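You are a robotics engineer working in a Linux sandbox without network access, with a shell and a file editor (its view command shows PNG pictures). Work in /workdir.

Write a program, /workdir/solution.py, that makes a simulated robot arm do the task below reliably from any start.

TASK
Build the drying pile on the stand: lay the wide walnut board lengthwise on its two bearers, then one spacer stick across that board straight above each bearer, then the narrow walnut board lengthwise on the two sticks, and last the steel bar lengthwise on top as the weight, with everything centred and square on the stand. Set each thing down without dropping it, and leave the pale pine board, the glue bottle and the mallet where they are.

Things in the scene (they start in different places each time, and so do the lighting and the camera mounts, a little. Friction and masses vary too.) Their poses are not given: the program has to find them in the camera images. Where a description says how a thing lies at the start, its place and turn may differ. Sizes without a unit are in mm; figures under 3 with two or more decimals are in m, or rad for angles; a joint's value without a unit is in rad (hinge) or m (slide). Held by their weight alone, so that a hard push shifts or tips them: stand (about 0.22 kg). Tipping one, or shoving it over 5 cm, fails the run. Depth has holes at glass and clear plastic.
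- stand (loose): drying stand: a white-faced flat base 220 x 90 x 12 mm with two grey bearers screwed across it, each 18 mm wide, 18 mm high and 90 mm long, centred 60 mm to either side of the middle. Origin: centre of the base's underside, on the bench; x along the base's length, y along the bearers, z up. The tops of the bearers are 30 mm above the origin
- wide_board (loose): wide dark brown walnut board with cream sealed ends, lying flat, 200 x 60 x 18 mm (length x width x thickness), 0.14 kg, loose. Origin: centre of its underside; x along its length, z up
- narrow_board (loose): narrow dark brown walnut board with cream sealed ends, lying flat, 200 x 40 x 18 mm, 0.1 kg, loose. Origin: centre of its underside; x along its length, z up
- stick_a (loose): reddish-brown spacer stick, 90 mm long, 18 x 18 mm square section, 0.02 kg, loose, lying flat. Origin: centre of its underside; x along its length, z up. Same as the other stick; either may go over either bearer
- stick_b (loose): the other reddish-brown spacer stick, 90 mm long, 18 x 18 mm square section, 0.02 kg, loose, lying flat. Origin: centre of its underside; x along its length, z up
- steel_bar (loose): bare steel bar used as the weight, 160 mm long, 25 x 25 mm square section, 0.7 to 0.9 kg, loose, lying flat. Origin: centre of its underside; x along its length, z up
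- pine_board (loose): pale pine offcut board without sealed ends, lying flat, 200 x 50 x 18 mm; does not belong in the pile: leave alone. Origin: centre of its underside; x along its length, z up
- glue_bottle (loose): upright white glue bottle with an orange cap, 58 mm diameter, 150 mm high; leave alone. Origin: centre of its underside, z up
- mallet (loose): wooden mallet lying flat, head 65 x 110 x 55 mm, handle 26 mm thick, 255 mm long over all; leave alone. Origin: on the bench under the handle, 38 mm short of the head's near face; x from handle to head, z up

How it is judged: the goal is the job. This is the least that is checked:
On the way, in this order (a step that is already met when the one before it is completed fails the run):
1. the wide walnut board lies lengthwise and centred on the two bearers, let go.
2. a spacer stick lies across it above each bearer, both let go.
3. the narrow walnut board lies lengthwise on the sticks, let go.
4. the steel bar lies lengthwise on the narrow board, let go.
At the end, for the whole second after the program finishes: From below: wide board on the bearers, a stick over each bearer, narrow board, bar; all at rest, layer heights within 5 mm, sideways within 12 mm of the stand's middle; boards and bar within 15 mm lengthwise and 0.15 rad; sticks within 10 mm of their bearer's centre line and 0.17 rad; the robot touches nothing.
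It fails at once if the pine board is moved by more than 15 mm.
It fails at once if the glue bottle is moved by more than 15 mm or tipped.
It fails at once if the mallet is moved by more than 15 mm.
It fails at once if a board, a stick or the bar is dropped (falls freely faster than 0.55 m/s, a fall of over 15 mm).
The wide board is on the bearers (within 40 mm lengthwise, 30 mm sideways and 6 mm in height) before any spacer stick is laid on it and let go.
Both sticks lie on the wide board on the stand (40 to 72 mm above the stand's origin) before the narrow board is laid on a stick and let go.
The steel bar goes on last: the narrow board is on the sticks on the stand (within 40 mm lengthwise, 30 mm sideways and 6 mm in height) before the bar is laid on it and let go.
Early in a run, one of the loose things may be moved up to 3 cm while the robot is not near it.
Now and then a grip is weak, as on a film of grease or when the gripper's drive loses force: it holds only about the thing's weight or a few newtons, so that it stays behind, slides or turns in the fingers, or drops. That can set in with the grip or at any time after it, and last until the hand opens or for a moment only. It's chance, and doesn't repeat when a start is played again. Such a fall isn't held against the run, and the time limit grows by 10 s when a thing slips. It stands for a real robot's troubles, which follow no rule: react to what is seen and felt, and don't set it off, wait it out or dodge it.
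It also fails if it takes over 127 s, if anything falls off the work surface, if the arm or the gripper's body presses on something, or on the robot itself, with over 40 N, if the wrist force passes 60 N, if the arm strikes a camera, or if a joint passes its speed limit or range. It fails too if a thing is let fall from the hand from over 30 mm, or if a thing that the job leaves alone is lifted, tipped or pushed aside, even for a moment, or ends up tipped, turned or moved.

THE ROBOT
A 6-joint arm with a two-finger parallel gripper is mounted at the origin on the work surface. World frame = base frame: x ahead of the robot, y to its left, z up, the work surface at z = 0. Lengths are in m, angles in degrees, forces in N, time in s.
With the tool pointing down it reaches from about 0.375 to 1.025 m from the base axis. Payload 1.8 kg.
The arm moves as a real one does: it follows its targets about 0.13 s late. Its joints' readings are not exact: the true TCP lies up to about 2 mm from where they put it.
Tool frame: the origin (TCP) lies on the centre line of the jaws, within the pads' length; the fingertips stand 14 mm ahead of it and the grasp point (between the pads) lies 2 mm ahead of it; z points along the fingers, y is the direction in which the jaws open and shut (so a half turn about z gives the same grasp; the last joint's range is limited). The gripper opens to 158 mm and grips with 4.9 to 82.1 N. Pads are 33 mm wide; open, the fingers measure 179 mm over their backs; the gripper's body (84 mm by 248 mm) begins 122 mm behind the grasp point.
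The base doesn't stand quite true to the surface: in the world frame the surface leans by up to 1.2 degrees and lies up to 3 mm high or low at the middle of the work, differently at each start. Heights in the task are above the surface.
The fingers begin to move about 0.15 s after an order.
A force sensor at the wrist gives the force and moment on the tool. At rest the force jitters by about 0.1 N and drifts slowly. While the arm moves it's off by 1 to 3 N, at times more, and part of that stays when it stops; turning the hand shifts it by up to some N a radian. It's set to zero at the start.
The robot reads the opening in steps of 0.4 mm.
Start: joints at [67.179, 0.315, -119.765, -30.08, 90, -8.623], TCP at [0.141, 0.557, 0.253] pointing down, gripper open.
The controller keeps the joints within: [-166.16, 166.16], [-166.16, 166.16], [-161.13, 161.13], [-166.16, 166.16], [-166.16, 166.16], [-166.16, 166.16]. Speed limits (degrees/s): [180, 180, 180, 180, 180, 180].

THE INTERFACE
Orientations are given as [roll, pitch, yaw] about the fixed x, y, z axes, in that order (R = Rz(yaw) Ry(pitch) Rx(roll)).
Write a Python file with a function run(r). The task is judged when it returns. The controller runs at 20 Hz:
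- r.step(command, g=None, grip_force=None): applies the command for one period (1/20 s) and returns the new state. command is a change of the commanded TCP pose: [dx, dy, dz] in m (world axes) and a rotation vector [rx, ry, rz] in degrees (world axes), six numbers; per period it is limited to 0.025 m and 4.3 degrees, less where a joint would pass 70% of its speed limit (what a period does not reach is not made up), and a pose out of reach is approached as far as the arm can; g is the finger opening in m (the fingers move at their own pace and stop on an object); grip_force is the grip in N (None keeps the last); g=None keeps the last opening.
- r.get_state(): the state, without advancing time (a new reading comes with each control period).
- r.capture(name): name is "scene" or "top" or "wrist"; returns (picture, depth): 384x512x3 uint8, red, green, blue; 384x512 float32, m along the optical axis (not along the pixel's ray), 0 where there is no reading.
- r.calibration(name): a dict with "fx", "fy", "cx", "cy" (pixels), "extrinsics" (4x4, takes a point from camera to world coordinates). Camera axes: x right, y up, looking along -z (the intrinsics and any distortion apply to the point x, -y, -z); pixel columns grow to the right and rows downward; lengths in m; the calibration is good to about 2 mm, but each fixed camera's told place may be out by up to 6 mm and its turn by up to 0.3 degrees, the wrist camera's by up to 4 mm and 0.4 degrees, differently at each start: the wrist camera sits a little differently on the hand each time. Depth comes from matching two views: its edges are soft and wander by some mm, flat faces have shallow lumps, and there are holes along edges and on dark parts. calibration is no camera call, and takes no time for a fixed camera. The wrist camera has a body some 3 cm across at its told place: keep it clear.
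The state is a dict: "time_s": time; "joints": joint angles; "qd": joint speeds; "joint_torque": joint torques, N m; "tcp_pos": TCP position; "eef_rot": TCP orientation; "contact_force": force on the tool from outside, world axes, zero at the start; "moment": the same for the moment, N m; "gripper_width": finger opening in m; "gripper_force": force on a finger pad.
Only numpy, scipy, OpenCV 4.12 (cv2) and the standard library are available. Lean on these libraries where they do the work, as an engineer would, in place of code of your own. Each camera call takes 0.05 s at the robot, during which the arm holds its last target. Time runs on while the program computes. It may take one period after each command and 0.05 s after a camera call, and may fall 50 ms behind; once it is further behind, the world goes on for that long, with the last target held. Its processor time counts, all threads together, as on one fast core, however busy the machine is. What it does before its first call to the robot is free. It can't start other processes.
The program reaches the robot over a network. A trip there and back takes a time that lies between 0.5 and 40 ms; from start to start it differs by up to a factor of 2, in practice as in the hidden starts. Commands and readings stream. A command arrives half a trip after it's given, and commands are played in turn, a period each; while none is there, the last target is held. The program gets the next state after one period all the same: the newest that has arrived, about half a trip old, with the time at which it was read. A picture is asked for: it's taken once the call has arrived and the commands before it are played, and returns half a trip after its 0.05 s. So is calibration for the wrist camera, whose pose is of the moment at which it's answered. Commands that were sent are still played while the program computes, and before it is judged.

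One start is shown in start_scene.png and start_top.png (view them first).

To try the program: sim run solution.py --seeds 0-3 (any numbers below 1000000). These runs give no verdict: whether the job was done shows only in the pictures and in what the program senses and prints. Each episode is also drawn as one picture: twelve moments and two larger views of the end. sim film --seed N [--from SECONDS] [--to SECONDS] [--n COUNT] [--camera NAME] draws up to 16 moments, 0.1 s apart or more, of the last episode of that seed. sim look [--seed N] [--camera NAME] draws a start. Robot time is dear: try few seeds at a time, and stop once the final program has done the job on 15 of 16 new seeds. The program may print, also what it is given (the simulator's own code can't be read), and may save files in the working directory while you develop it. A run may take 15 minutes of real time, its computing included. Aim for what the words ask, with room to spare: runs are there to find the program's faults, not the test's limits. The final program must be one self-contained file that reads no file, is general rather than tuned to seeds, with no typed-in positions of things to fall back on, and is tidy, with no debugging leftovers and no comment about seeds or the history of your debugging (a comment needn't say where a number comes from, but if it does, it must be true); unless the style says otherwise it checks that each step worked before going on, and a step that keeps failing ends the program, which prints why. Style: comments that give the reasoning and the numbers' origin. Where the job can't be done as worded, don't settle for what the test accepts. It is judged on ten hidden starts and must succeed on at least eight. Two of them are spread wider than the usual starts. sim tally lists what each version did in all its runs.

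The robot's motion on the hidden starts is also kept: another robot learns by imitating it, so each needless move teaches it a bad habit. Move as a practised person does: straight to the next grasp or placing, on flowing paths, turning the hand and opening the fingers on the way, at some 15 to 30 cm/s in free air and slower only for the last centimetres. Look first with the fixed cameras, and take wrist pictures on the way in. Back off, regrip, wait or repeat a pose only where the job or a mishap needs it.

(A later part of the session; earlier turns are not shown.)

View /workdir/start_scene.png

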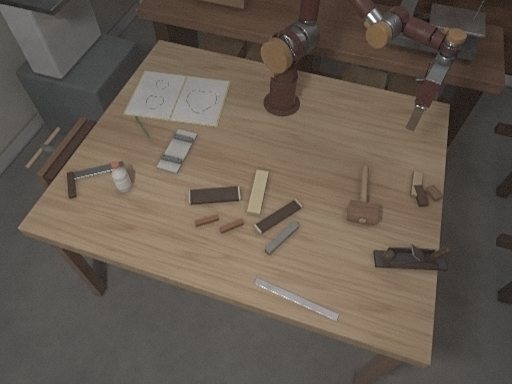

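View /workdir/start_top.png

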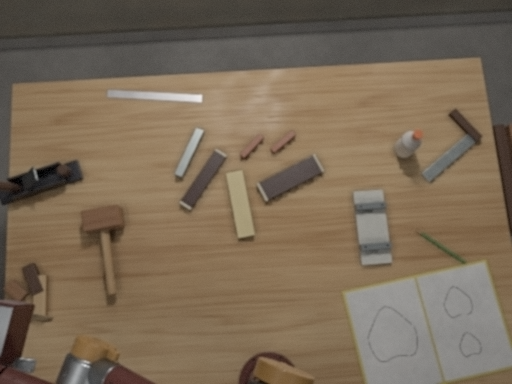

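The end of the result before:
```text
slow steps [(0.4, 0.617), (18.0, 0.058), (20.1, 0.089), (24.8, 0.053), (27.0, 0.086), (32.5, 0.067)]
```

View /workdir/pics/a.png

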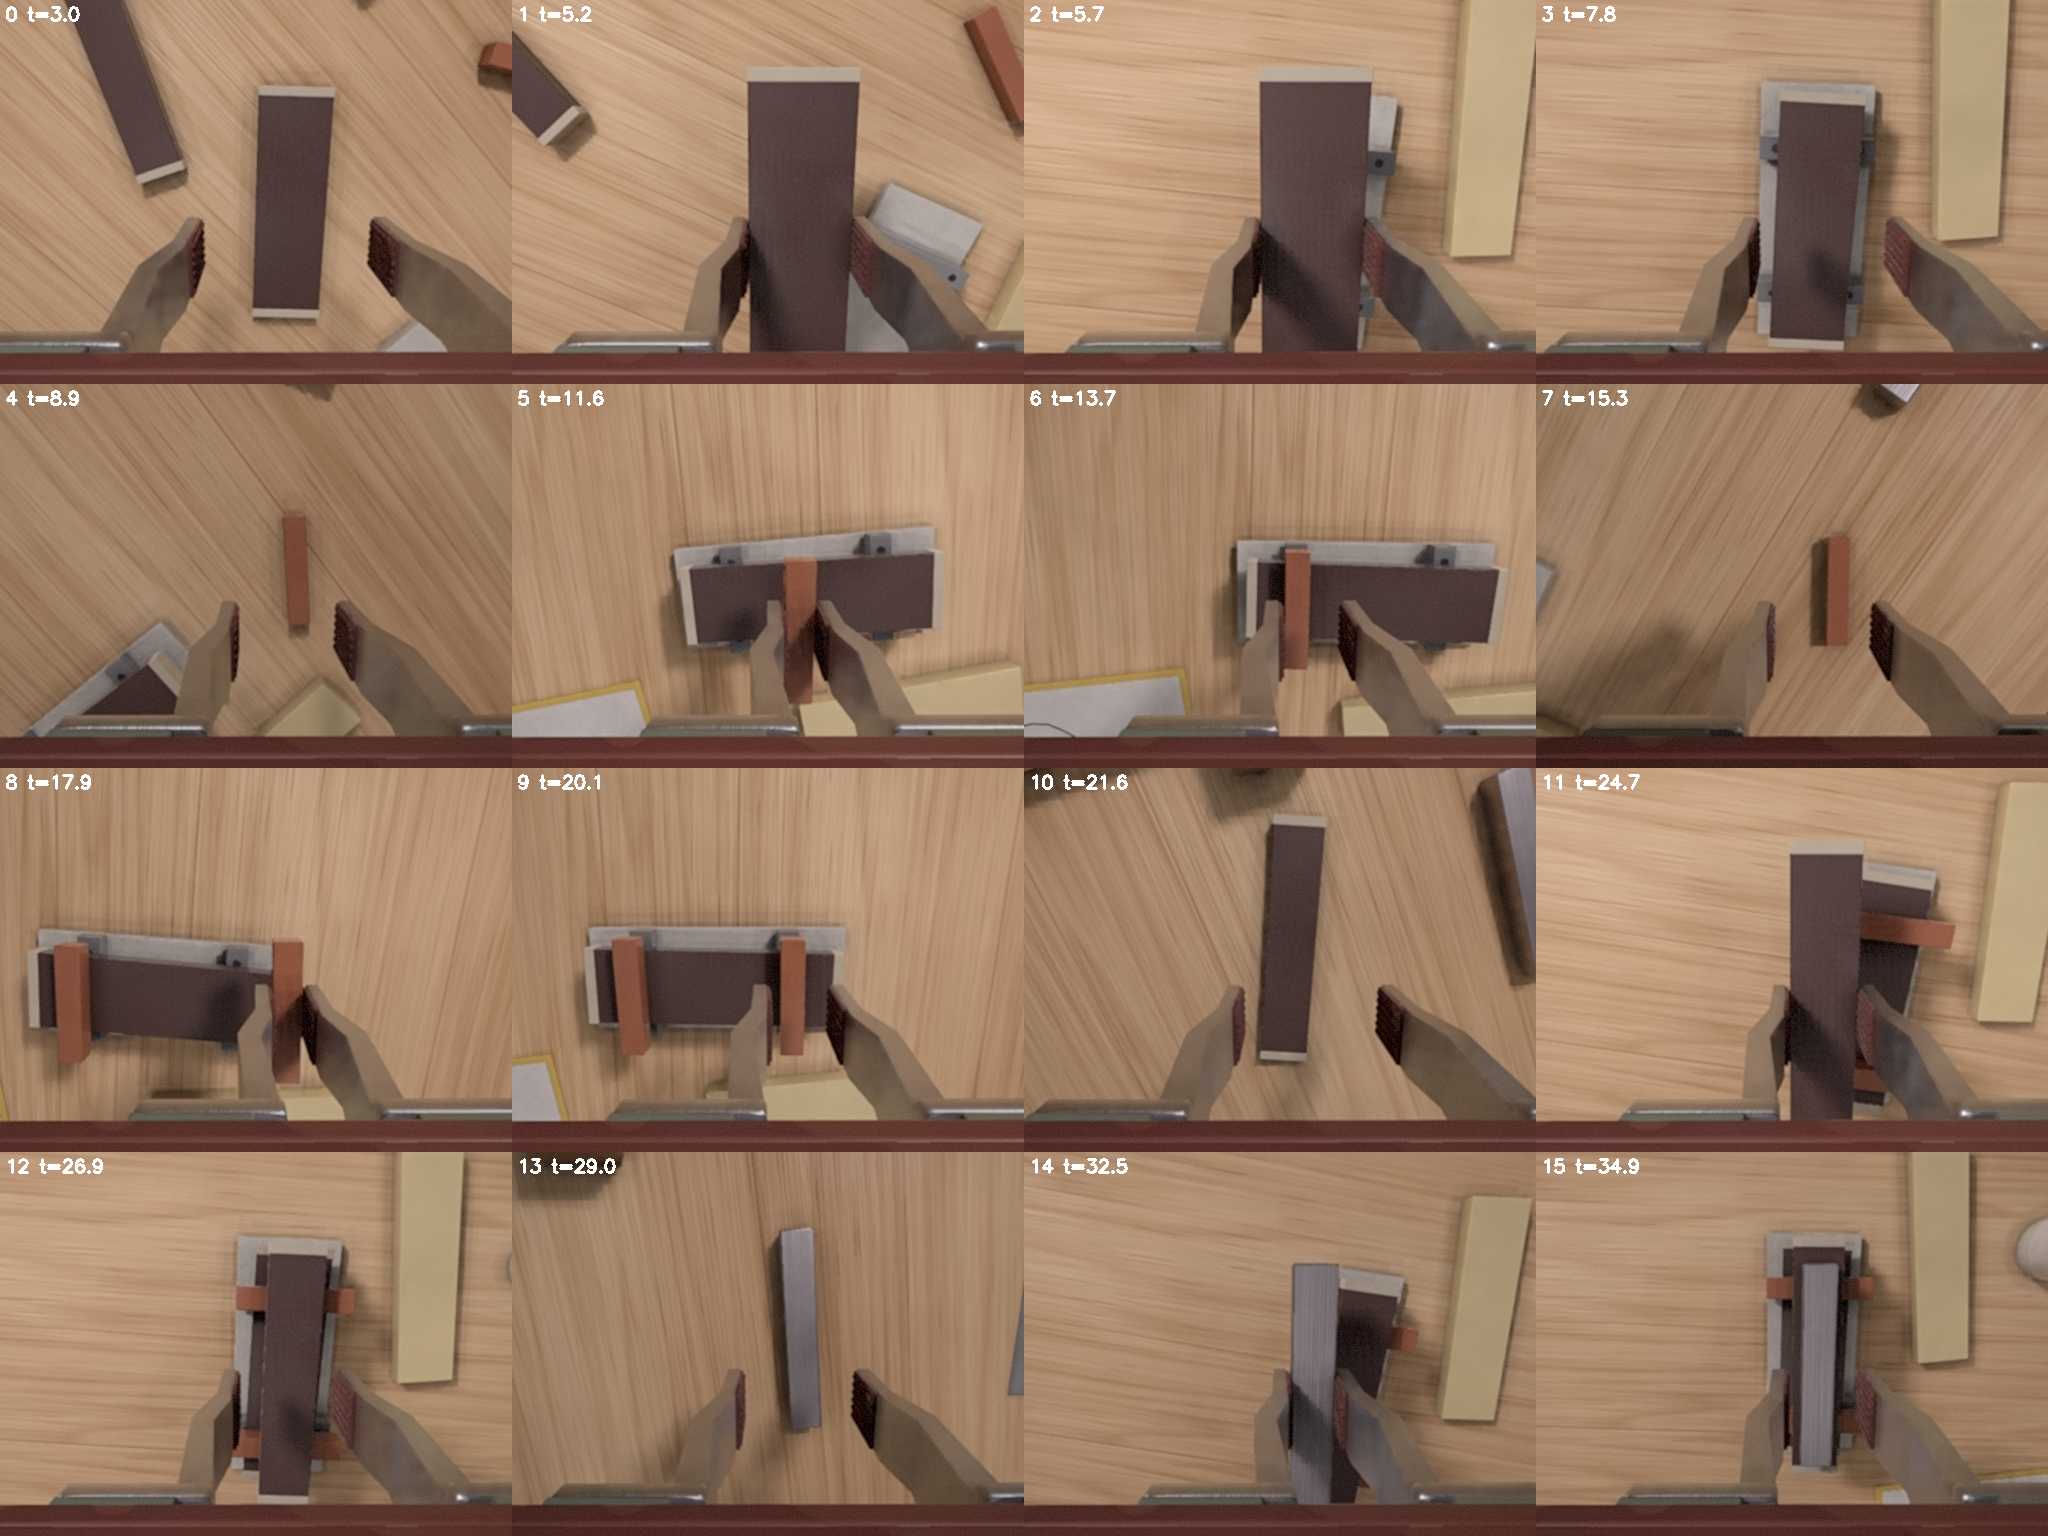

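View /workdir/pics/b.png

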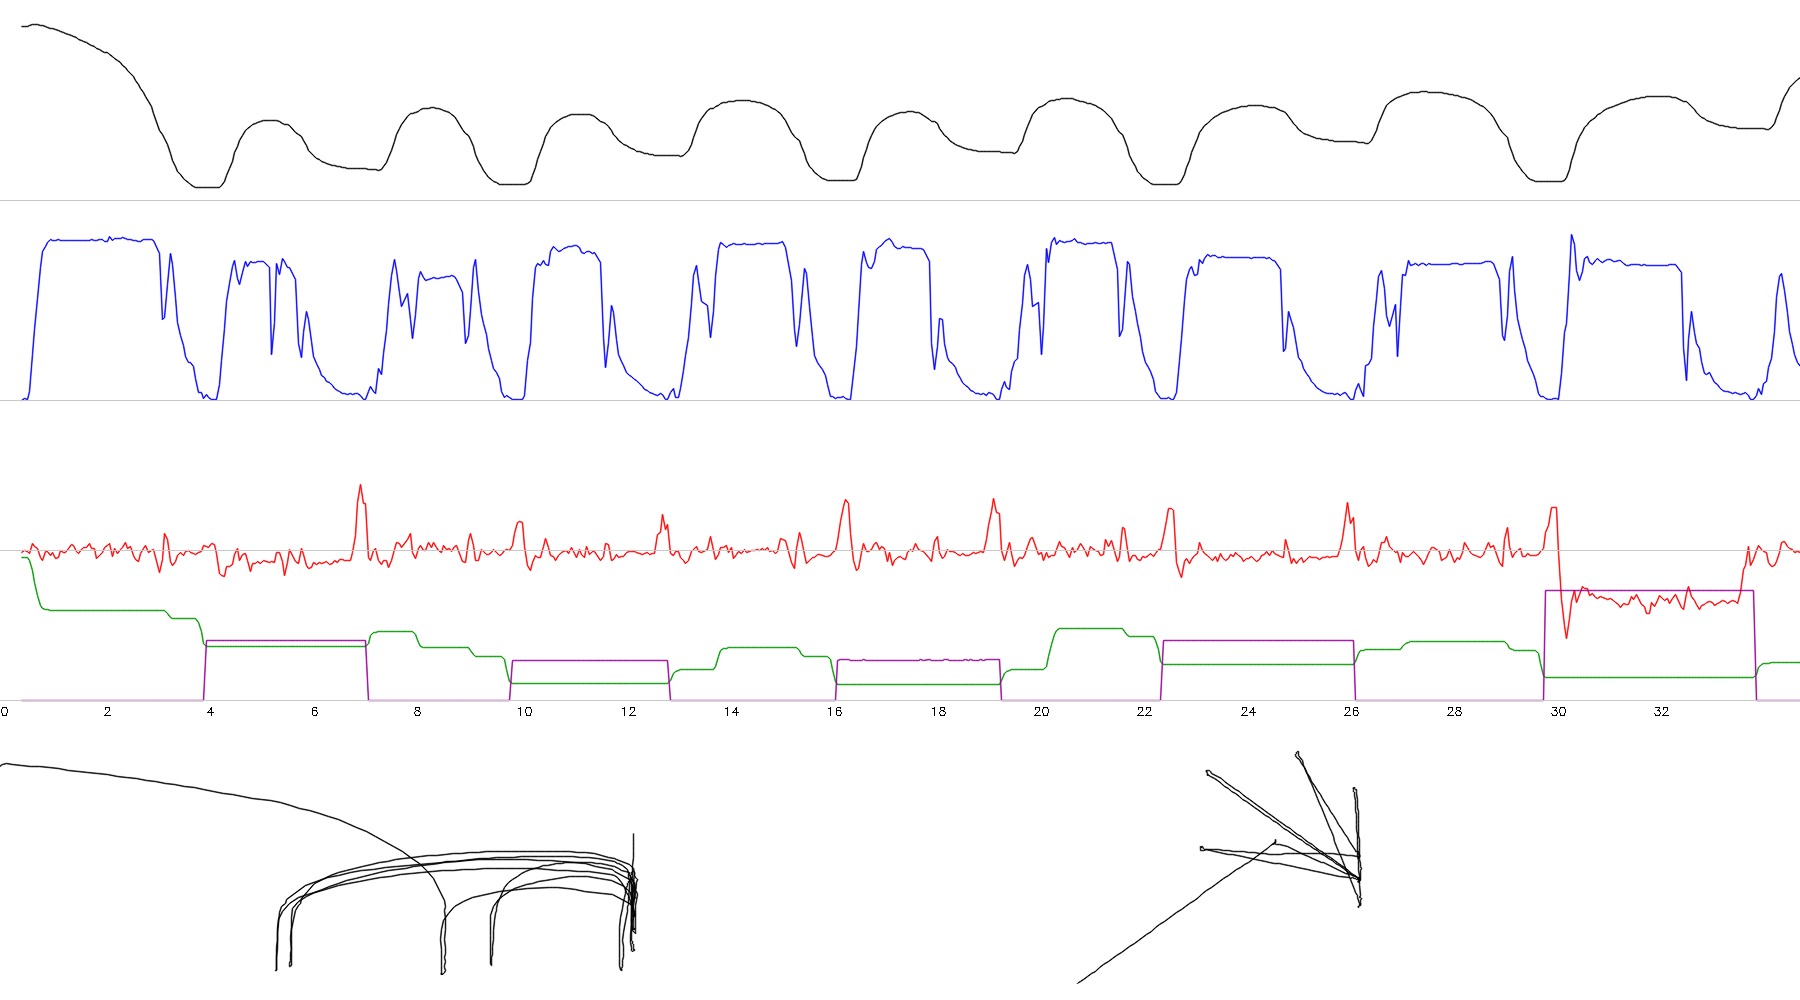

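```bash
cd /workdir; cat > tr.py <<'E'
import pickle,sys,numpy as np
np.set_printoptions(precision=1,suppress=True,linewidth=170)
log,caps,views,ev=pickle.load(open('logs/%s.pkl'%sys.argv[1],'rb'))
a,b=map(float,sys.argv[2:4]);c=log[0][3]['tcp_pos'].copy()
for cm,g,f,s,dt in log:
    c+=cm[:3]
    if a<=s['time_s']<=b: print('%.2f'%s['time_s'],c*1e3,s['tcp_pos']*1e3,s['contact_force'],s['moment']*100,'g %.1f w %.1f f %.1f'%(g*1e3,s['gripper_width']*1e3,s['gripper_force']))
E
python3 tr.py 16702580 15.1 16.8; echo;python3 tr.py 16702580 18.4 19.6; echo; python3 tr.py 16702580 29.3 30.3;echo; python3 tr.py 16702580 33.3 34.1
```

```text
15.10 [709.   -1.8 110.3] [675.6 -14.3 123.1] [0.1 0.1 1.9] [-4.   2.1  2.2] g 58.0 w 58.0 f 0.0
15.15 [716.3   1.2 103.4] [687.2  -9.5 119.2] [0.9 0.7 1.8] [-4.1 -1.1  0.5] g 58.0 w 58.0 f 0.0
15.20 [720.3   2.8  95.6] [698.   -5.1 114.2] [1.2 0.5 1.5] [ -0.1 -12.5   0.9] g 58.0 w 58.0 f 0.0
15.32 [719.9   3.8  85.6] [711.1   2.7  96.5] [ 2.   1.2 -2. ] [  8.4 -27.2  -1.3] g 48.0 w 58.0 f 0.0
15.37 [719.2   5.4  73.8] [711.4   3.5  90.7] [-0.8  0.6 -3.1] [-2.8 19.5  0.9] g 48.0 w 58.0 f 0.0
15.42 [719.4   6.7  63.8] [715.2   3.8  88.4] [-0.5  0.4  0.3] [-8.4 10.9  0.4] g 48.0 w 58.0 f 0.0
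15.47 [719.6   7.2  55. ] [720.3   4.8  84.9] [ 1.3 -0.   2.9] [ -5.1 -14.4   0.7] g 48.0 w 54.5 f 0.0
15.52 [719.4   7.4  47.8] [722.2   6.   77.1] [2.2 0.1 1.8] [ -1.9 -11.6  -0.3] g 48.0 w 50.2 f 0.0
15.57 [718.9   7.6  41.8] [720.9   7.1  66.3] [ 0.4 -0.  -0.8] [-1.1  2.6  0.6] g 48.0 w 48.6 f 0.0
15.62 [718.4   7.8  36.9] [718.9   7.8  55.9] [ 0.2  0.8 -2.3] [-1.9  9.9  0.3] g 48.0 w 48.2 f 0.0
15.67 [718.2   7.9  32.9] [718.    8.1  48.1] [ 0.5  0.7 -1.8] [-3.4  8.   0.2] g 48.0 w 48.2 f 0.0
15.72 [718.    8.   29.6] [718.2   8.3  42.9] [ 0.3 -0.3 -1.3] [-3.4  6.2 -1.1] g 48.0 w 48.2 f 0.0
15.77 [717.9   8.1  26.9] [718.8   8.6  39.3] [ 0.1 -0.2 -1.2] [-4.9  3.3  0.7] g 48.0 w 47.8 f 0.0
15.82 [717.6   8.2  24.6] [719.2   8.9  36.2] [-0.3 -0.  -0.8] [-2.8  3.  -0.8] g 48.0 w 47.8 f 0.0
15.87 [717.3   8.2  23.3] [719.1   9.2  33.3] [ 0.1 -0.2 -0.7] [-2.9  4.5 -0.4] g 48.0 w 47.8 f 0.0
15.92 [717.    8.2  23.1] [718.8   9.5  30.8] [-0.1 -0.2 -1. ] [-2.5  3.9 -1.2] g 0.0 w 47.8 f 0.0
15.97 [716.7   8.2  22.8] [718.3   9.7  28.8] [ 0.3 -0.5 -1. ] [-3.1  4.4  0.1] g 0.0 w 47.8 f 0.0
16.02 [716.5   8.1  22.4] [717.8   9.9  27.6] [-0.3 -0.4 -1.1] [-2.7  7.6  1.5] g 0.0 w 47.8 f 0.0
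16.07 [716.4   8.   21.9] [717.7   9.9  27.4] [-0.5 -0.  -0.9] [-5.4  4.5 -1.2] g 0.0 w 44.7 f 0.0
16.12 [716.2   7.9  21.4] [718.   10.   27.5] [-0.3  0.1 -0.4] [-3.7  5.7 -0.8] g 0.0 w 33.7 f 0.0
16.17 [716.1   7.8  20.9] [718.1   9.9  27.4] [ 0.  -0.1 -0.1] [-4.8  3.9 -0.5] g 0.0 w 20.4 f 0.0
16.22 [715.9   7.7  20.5] [718.2   9.8  27.3] [-0.3 -0.2  1.5] [-2.  16.7 -1.9] g 0.0 w 17.6 f 20.0
16.27 [715.7   7.6  20. ] [718.4   9.9  27.3] [-1.4  0.1  4.8] [-0.3 46.6 -1. ] g 0.0 w 17.6 f 20.0
16.32 [715.5   7.5  20.7] [718.7   9.9  27.4] [-2.3  0.2  7.2] [ 3.8 67.7  0.5] g 0.0 w 17.6 f 20.0
16.37 [715.2   7.4  23.6] [718.8   9.9  27.4] [-2.4  0.3  8.4] [10.4 74.2  1.4] g 0.0 w 17.6 f 20.0
16.42 [714.8   7.2  28.7] [718.8   9.9  27.4] [-2.   0.2  7.8] [ 4.6 59.5 -0.1] g 0.0 w 17.6 f 20.0
16.47 [714.4   7.1  36.2] [718.8   9.9  27.4] [ 1.4 -0.   2.8] [ -1.5 -24.1  -0.8] g 0.0 w 17.6 f 20.0
16.52 [713.9   7.   46.2] [716.6   9.7  27.5] [ 0.5 -0.8 -1.7] [-8.  -9.2 -0.4] g 0.0 w 17.6 f 20.0
16.57 [713.7   6.8  58.6] [712.8  10.   29.7] [-0.6 -0.5 -3.4] [-9.9 16.5 -0.1] g 0.0 w 17.6 f 20.0
16.62 [713.5   6.4  70.8] [711.2  10.7  36.7] [-1.1  0.7 -3.1] [-1.5 11.9 -0.4] g 0.0 w 17.6 f 20.0
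16.67 [711.9   4.9  80.4] [711.7  10.8  48. ] [ 0.1 -0.4 -0.5] [-1.7 -5.1 -0.1] g 0.0 w 17.6 f 20.0
16.72 [707.6   1.9  88.4] [711.9  10.3  60.4] [ 0.5 -1.3  1.2] [-7.9 -1.3 -0.1] g 0.0 w 17.6 f 20.0
16.77 [700.3  -3.   95.5] [711.6  10.4  71.9] [ 0.6 -0.1 -0.3] [-8.7  1.5 -0.4] g 0.0 w 17.6 f 20.0

18.43 [ 458.8 -150.9   71.3] [ 461.8 -148.3   82.7] [-0.2  0.1 -0.3] [-4.9  4.2 -0.8] g 0.0 w 17.6 f 20.0
18.48 [ 458.6 -150.8   70. ] [ 461.2 -148.4   80. ] [ 0.1  0.4 -0.5] [-4.6  5.  -0.1] g 0.0 w 17.6 f 20.0
18.53 [ 458.6 -150.6   68.9] [ 460.7 -148.5   77.9] [ 0.5  0.  -0.7] [-5.1  2.9 -0.9] g 0.0 w 17.6 f 20.0
18.58 [ 458.6 -150.4   68. ] [ 460.4 -148.5   76.1] [ 0.2 -0.1 -0.9] [-4.4  3.6 -0.8] g 0.0 w 17.6 f 20.0
18.63 [ 458.6 -150.3   67.3] [ 460.1 -148.4   74.7] [ 0.1 -0.  -0.5] [-5.1  4.7  0.3] g 0.0 w 17.6 f 20.0
18.68 [ 458.7 -150.1   66.7] [ 460.  -148.4   73.5] [-0.1  0.2 -0.9] [-4.4  2.3  0.5] g 0.0 w 17.6 f 20.0
18.73 [ 458.8 -149.9   66.2] [ 459.8 -148.3   72.5] [ 0.2  0.2 -0.9] [-3.2  2.3 -0.1] g 0.0 w 17.6 f 20.0
18.78 [ 458.9 -149.8   65.7] [ 459.8 -148.2   71.7] [-0.1 -0.  -0.7] [-6.2  4.2  0.3] g 0.0 w 17.6 f 20.0
18.83 [ 459.  -149.6   65.3] [ 459.8 -148.2   71. ] [ 0.2 -0.2 -0.5] [-5.   2.7  1. ] g 0.0 w 17.6 f 20.0
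18.88 [ 459.1 -149.5   64.8] [ 459.8 -148.2   70.5] [ 0.1  0.2 -0.6] [-3.4  3.3  0.6] g 0.0 w 17.6 f 20.0
18.93 [ 459.2 -149.4   64.4] [ 459.8 -148.3   70. ] [ 0.1 -0.2 -0.4] [-5.1  3.9  0.3] g 0.0 w 17.6 f 20.0
18.98 [ 459.3 -149.2   64. ] [ 459.9 -148.3   69.5] [ 0.1  0.2 -0.3] [-0.5  1.3  1.5] g 0.0 w 17.6 f 20.0
19.03 [ 459.4 -149.1   63.6] [ 459.8 -148.5   69. ] [-0.  -0.  -0.4] [-3.5  3.4  0. ] g 0.0 w 17.6 f 20.0
19.08 [ 459.5 -148.9   63.2] [ 460.  -148.7   68.8] [-0.4  0.3  1.7] [ 0.9 12.4 -0.2] g 0.0 w 17.6 f 20.0
19.13 [ 459.6 -148.7   62.7] [ 460.5 -149.1   68.8] [-0.8  1.   4.2] [12.8 26.9 -0.6] g 0.0 w 17.6 f 20.0
19.18 [ 459.4 -150.5   64. ] [ 461.  -149.4   68.8] [-1.5  0.6  6.4] [22.3 38.   2.6] g 0.0 w 17.6 f 20.0
19.23 [ 459.4 -150.2   64. ] [ 461.4 -149.6   68.8] [-1.6  1.1  8.5] [32.5 46.7  1.6] g 34.0 w 17.6 f 20.0
19.28 [ 459.3 -149.9   63.8] [ 461.3 -149.6   68.8] [-0.4  0.5  6.3] [10.6 10.  -1.5] g 34.0 w 17.6 f 20.0
19.33 [ 459.2 -149.7   63.7] [ 461.3 -149.6   68.8] [-0.4  0.5  6. ] [11.6 11.4 -0.9] g 34.0 w 17.6 f 20.0
19.38 [ 459.2 -149.7   63.6] [ 460.6 -149.5   68.3] [ 0.6 -1.1 -0.1] [-9.7 -0.9  1. ] g 34.0 w 21.2 f 0.0
19.43 [ 459.1 -149.6   63.7] [ 459.4 -149.2   67.3] [-1.3  0.  -1.7] [-1.8 17.9 -0.2] g 34.0 w 29.4 f 0.0
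19.48 [ 459.2 -149.6   64.9] [ 460.3 -149.3   68. ] [ 0.4 -0.  -0.6] [-0.6  2.9 -0.5] g 34.0 w 32.1 f 0.0
19.53 [ 459.2 -149.6   68.4] [ 460.8 -149.8   68.5] [ 1.4 -0.8  1.2] [-10.4 -10.4   0.2] g 34.0 w 33.3 f 0.0
19.58 [ 459.1 -149.5   74. ] [ 459.1 -148.9   67.2] [ 0.9 -0.1 -0.5] [-7.4 -5.   0.6] g 34.0 w 33.7 f 0.0

29.32 [672.6 231.9  36.5] [673.1 231.6  57.5] [ 0.1  0.1 -0.6] [-1.5  7.  -0.3] g 55.0 w 55.3 f 0.0
29.37 [672.4 232.1  32.2] [674.1 231.8  50.8] [ 0.4 -0.7 -0.1] [-5.5  0.5 -1.8] g 55.0 w 55.3 f 0.0
29.42 [672.1 232.3  28.7] [674.6 232.2  45.1] [ 1.  -0.2  0.2] [-5.9 -2.4 -1.2] g 55.0 w 54.9 f 0.0
29.47 [671.8 232.4  25.8] [674.3 232.7  40.1] [-0.1  0.5 -1.1] [-2.   2.4  0.1] g 55.0 w 54.9 f 0.0
29.52 [671.5 232.4  23.5] [673.8 233.1  35.9] [-0.4 -0.5 -1.1] [-1.7  3.6  1. ] g 55.0 w 54.9 f 0.0
29.57 [671.3 232.4  21.6] [673.5 233.3  32.6] [-0.1  0.5 -0.6] [-1.2  4.6  0.4] g 55.0 w 54.9 f 0.0
29.62 [671.  232.4  21.5] [673.1 233.6  29.9] [-0.   0.2 -0.9] [-4.3  3.5  0.6] g 0.0 w 54.9 f 0.0
29.67 [670.8 232.3  21.4] [672.8 233.8  27.8] [ 0.4  0.2 -1. ] [-2.8  1.3  0.9] g 0.0 w 54.9 f 0.0
29.72 [670.7 232.2  21.2] [672.1 233.9  26.3] [-0.1  0.  -0.9] [-3.5  6.6  0.2] g 0.0 w 54.9 f 0.0
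29.77 [670.6 232.1  20.9] [671.9 233.9  25.9] [-0.1 -0.  -0.8] [-6.1  9.5 -0.3] g 0.0 w 51.7 f 0.0
29.82 [670.6 232.   20.6] [672. 234.  26.] [ 0.1  0.2 -0.3] [-3.8  4.7  0.4] g 0.0 w 40.8 f 0.0
29.87 [670.6 231.9  20.4] [672.3 234.1  26.2] [0.3 0.1 0.2] [-4.2  3.3 -0.4] g 0.0 w 27.4 f 0.0
29.92 [670.5 231.8  20.1] [672.4 234.1  26.2] [-0.6 -0.3  2.9] [-7.8 38.2  6.5] g 0.0 w 24.7 f 54.9
29.97 [670.4 231.6  19.8] [672.4 234.1  26.2] [-1.6 -0.8  4.1] [-19.8  63.   13.3] g 0.0 w 24.7 f 54.9
30.02 [670.3 231.5  20.6] [672.4 234.1  26.2] [-3.1 -1.1  7.1] [-30.9 100.4   9.6] g 0.0 w 24.7 f 54.9
30.07 [670.1 231.4  23.7] [672.5 234.1  26.2] [-3.  -0.9  7.1] [-26.  101.4   6.9] g 0.0 w 24.7 f 54.9
30.12 [669.9 231.2  29. ] [672.5 234.1  26.2] [-2.8 -0.9  7.1] [-28.7  97.3   7.4] g 0.0 w 24.7 f 54.9
30.17 [669.7 231.1  36.7] [672.5 234.1  26.2] [ 2.7  0.4 -0.5] [  5.5 -51.3   6.8] g 0.0 w 24.7 f 54.9
30.22 [669.4 230.9  46.8] [670.3 233.5  26.3] [ 3.5  0.7 -8.3] [ 24.8 -66.3  -0.4] g 0.0 w 24.7 f 54.9
30.27 [669.3 230.8  59.2] [665.1 231.9  27.4] [ -1.9  -0.9 -12.6] [-25.6  22.4  -1.4] g 0.0 w 24.7 f 54.9

33.33 [ 400.1 -150.9   99.9] [ 401.5 -149.3  106.1] [ 0.3 -0.8 -8.5] [-6.1  1.3  1. ] g 0.0 w 24.7 f 54.9
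33.38 [ 400.1 -150.7   99.4] [ 401.4 -149.1  105.3] [ 0.4 -0.1 -8.6] [-2.6 -2.3 -0.8] g 0.0 w 24.7 f 54.9
33.43 [ 400.  -150.5   98.8] [ 401.2 -149.1  104.7] [ 0.3 -0.3 -8.9] [-3.6 -1.4 -0.6] g 0.0 w 24.7 f 54.9
33.48 [ 400.  -150.3   98.3] [ 400.9 -149.2  104.1] [-0.1 -0.6 -8.6] [-7.9  2.5  1.4] g 0.0 w 24.7 f 54.9
33.53 [ 400.  -150.1   97.8] [ 400.9 -149.1  103.6] [ 0.4 -0.5 -8.4] [-6.   2.7  0.1] g 0.0 w 24.7 f 54.9
33.58 [ 400.  -149.9   97.3] [ 400.8 -148.9  103. ] [ 0.5 -0.1 -8.6] [-0.6 -1.6 -0.7] g 0.0 w 24.7 f 54.9
33.63 [ 400.1 -149.7   96.9] [ 400.7 -149.   102.5] [ 0.3  0.1 -8.9] [-5.5  1.8  0.9] g 0.0 w 24.7 f 54.9
33.68 [ 400.1 -149.5   96.4] [ 400.6 -148.9  102. ] [-0.7  0.3 -7.1] [ 3.5 15.7  0.2] g 0.0 w 24.7 f 54.9
33.73 [ 400.2 -149.3   95.9] [ 401.1 -149.2  102. ] [-1.1  1.  -3.2] [24.5 50.6  2.7] g 0.0 w 24.7 f 54.9
33.78 [ 400.2 -150.8   97.4] [ 401.6 -149.5  102. ] [-0.4  0.6 -2.6] [21.5 40.4  2.2] g 0.0 w 24.7 f 54.9
33.83 [ 400.1 -150.6   97.3] [ 401.9 -149.7  102. ] [-1.3  1.1  0.6] [34.2 65.4 -0.7] g 41.0 w 24.7 f 54.9
33.88 [ 400.  -150.3   97.1] [ 401.9 -149.7  102. ] [ 0.4  0.1 -2.6] [ 0.5 13.3 -1.9] g 41.0 w 24.7 f 54.9
33.93 [ 399.9 -150.1   97. ] [ 401.9 -149.7  102. ] [-0.4  0.4 -1.5] [16.9 36.2 -4.8] g 41.0 w 24.7 f 54.9
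33.98 [ 399.8 -150.1   96.9] [ 402.1 -149.9  102.2] [-0.3 -0.  -0.2] [-6.6  8.8  1.8] g 41.0 w 28.2 f 0.0
34.03 [ 399.7 -150.    96.9] [ 402.7 -150.3  102.8] [ 0.7 -0.7  0.8] [-9.1 -4.3 -1.2] g 41.0 w 36.1 f 0.0
34.08 [ 399.5 -149.9   97.9] [ 402.4 -150.1  102.5] [ 0.7 -0.5  0.1] [-5.2  1.5  0.8] g 41.0 w 39.2 f 0.0
```

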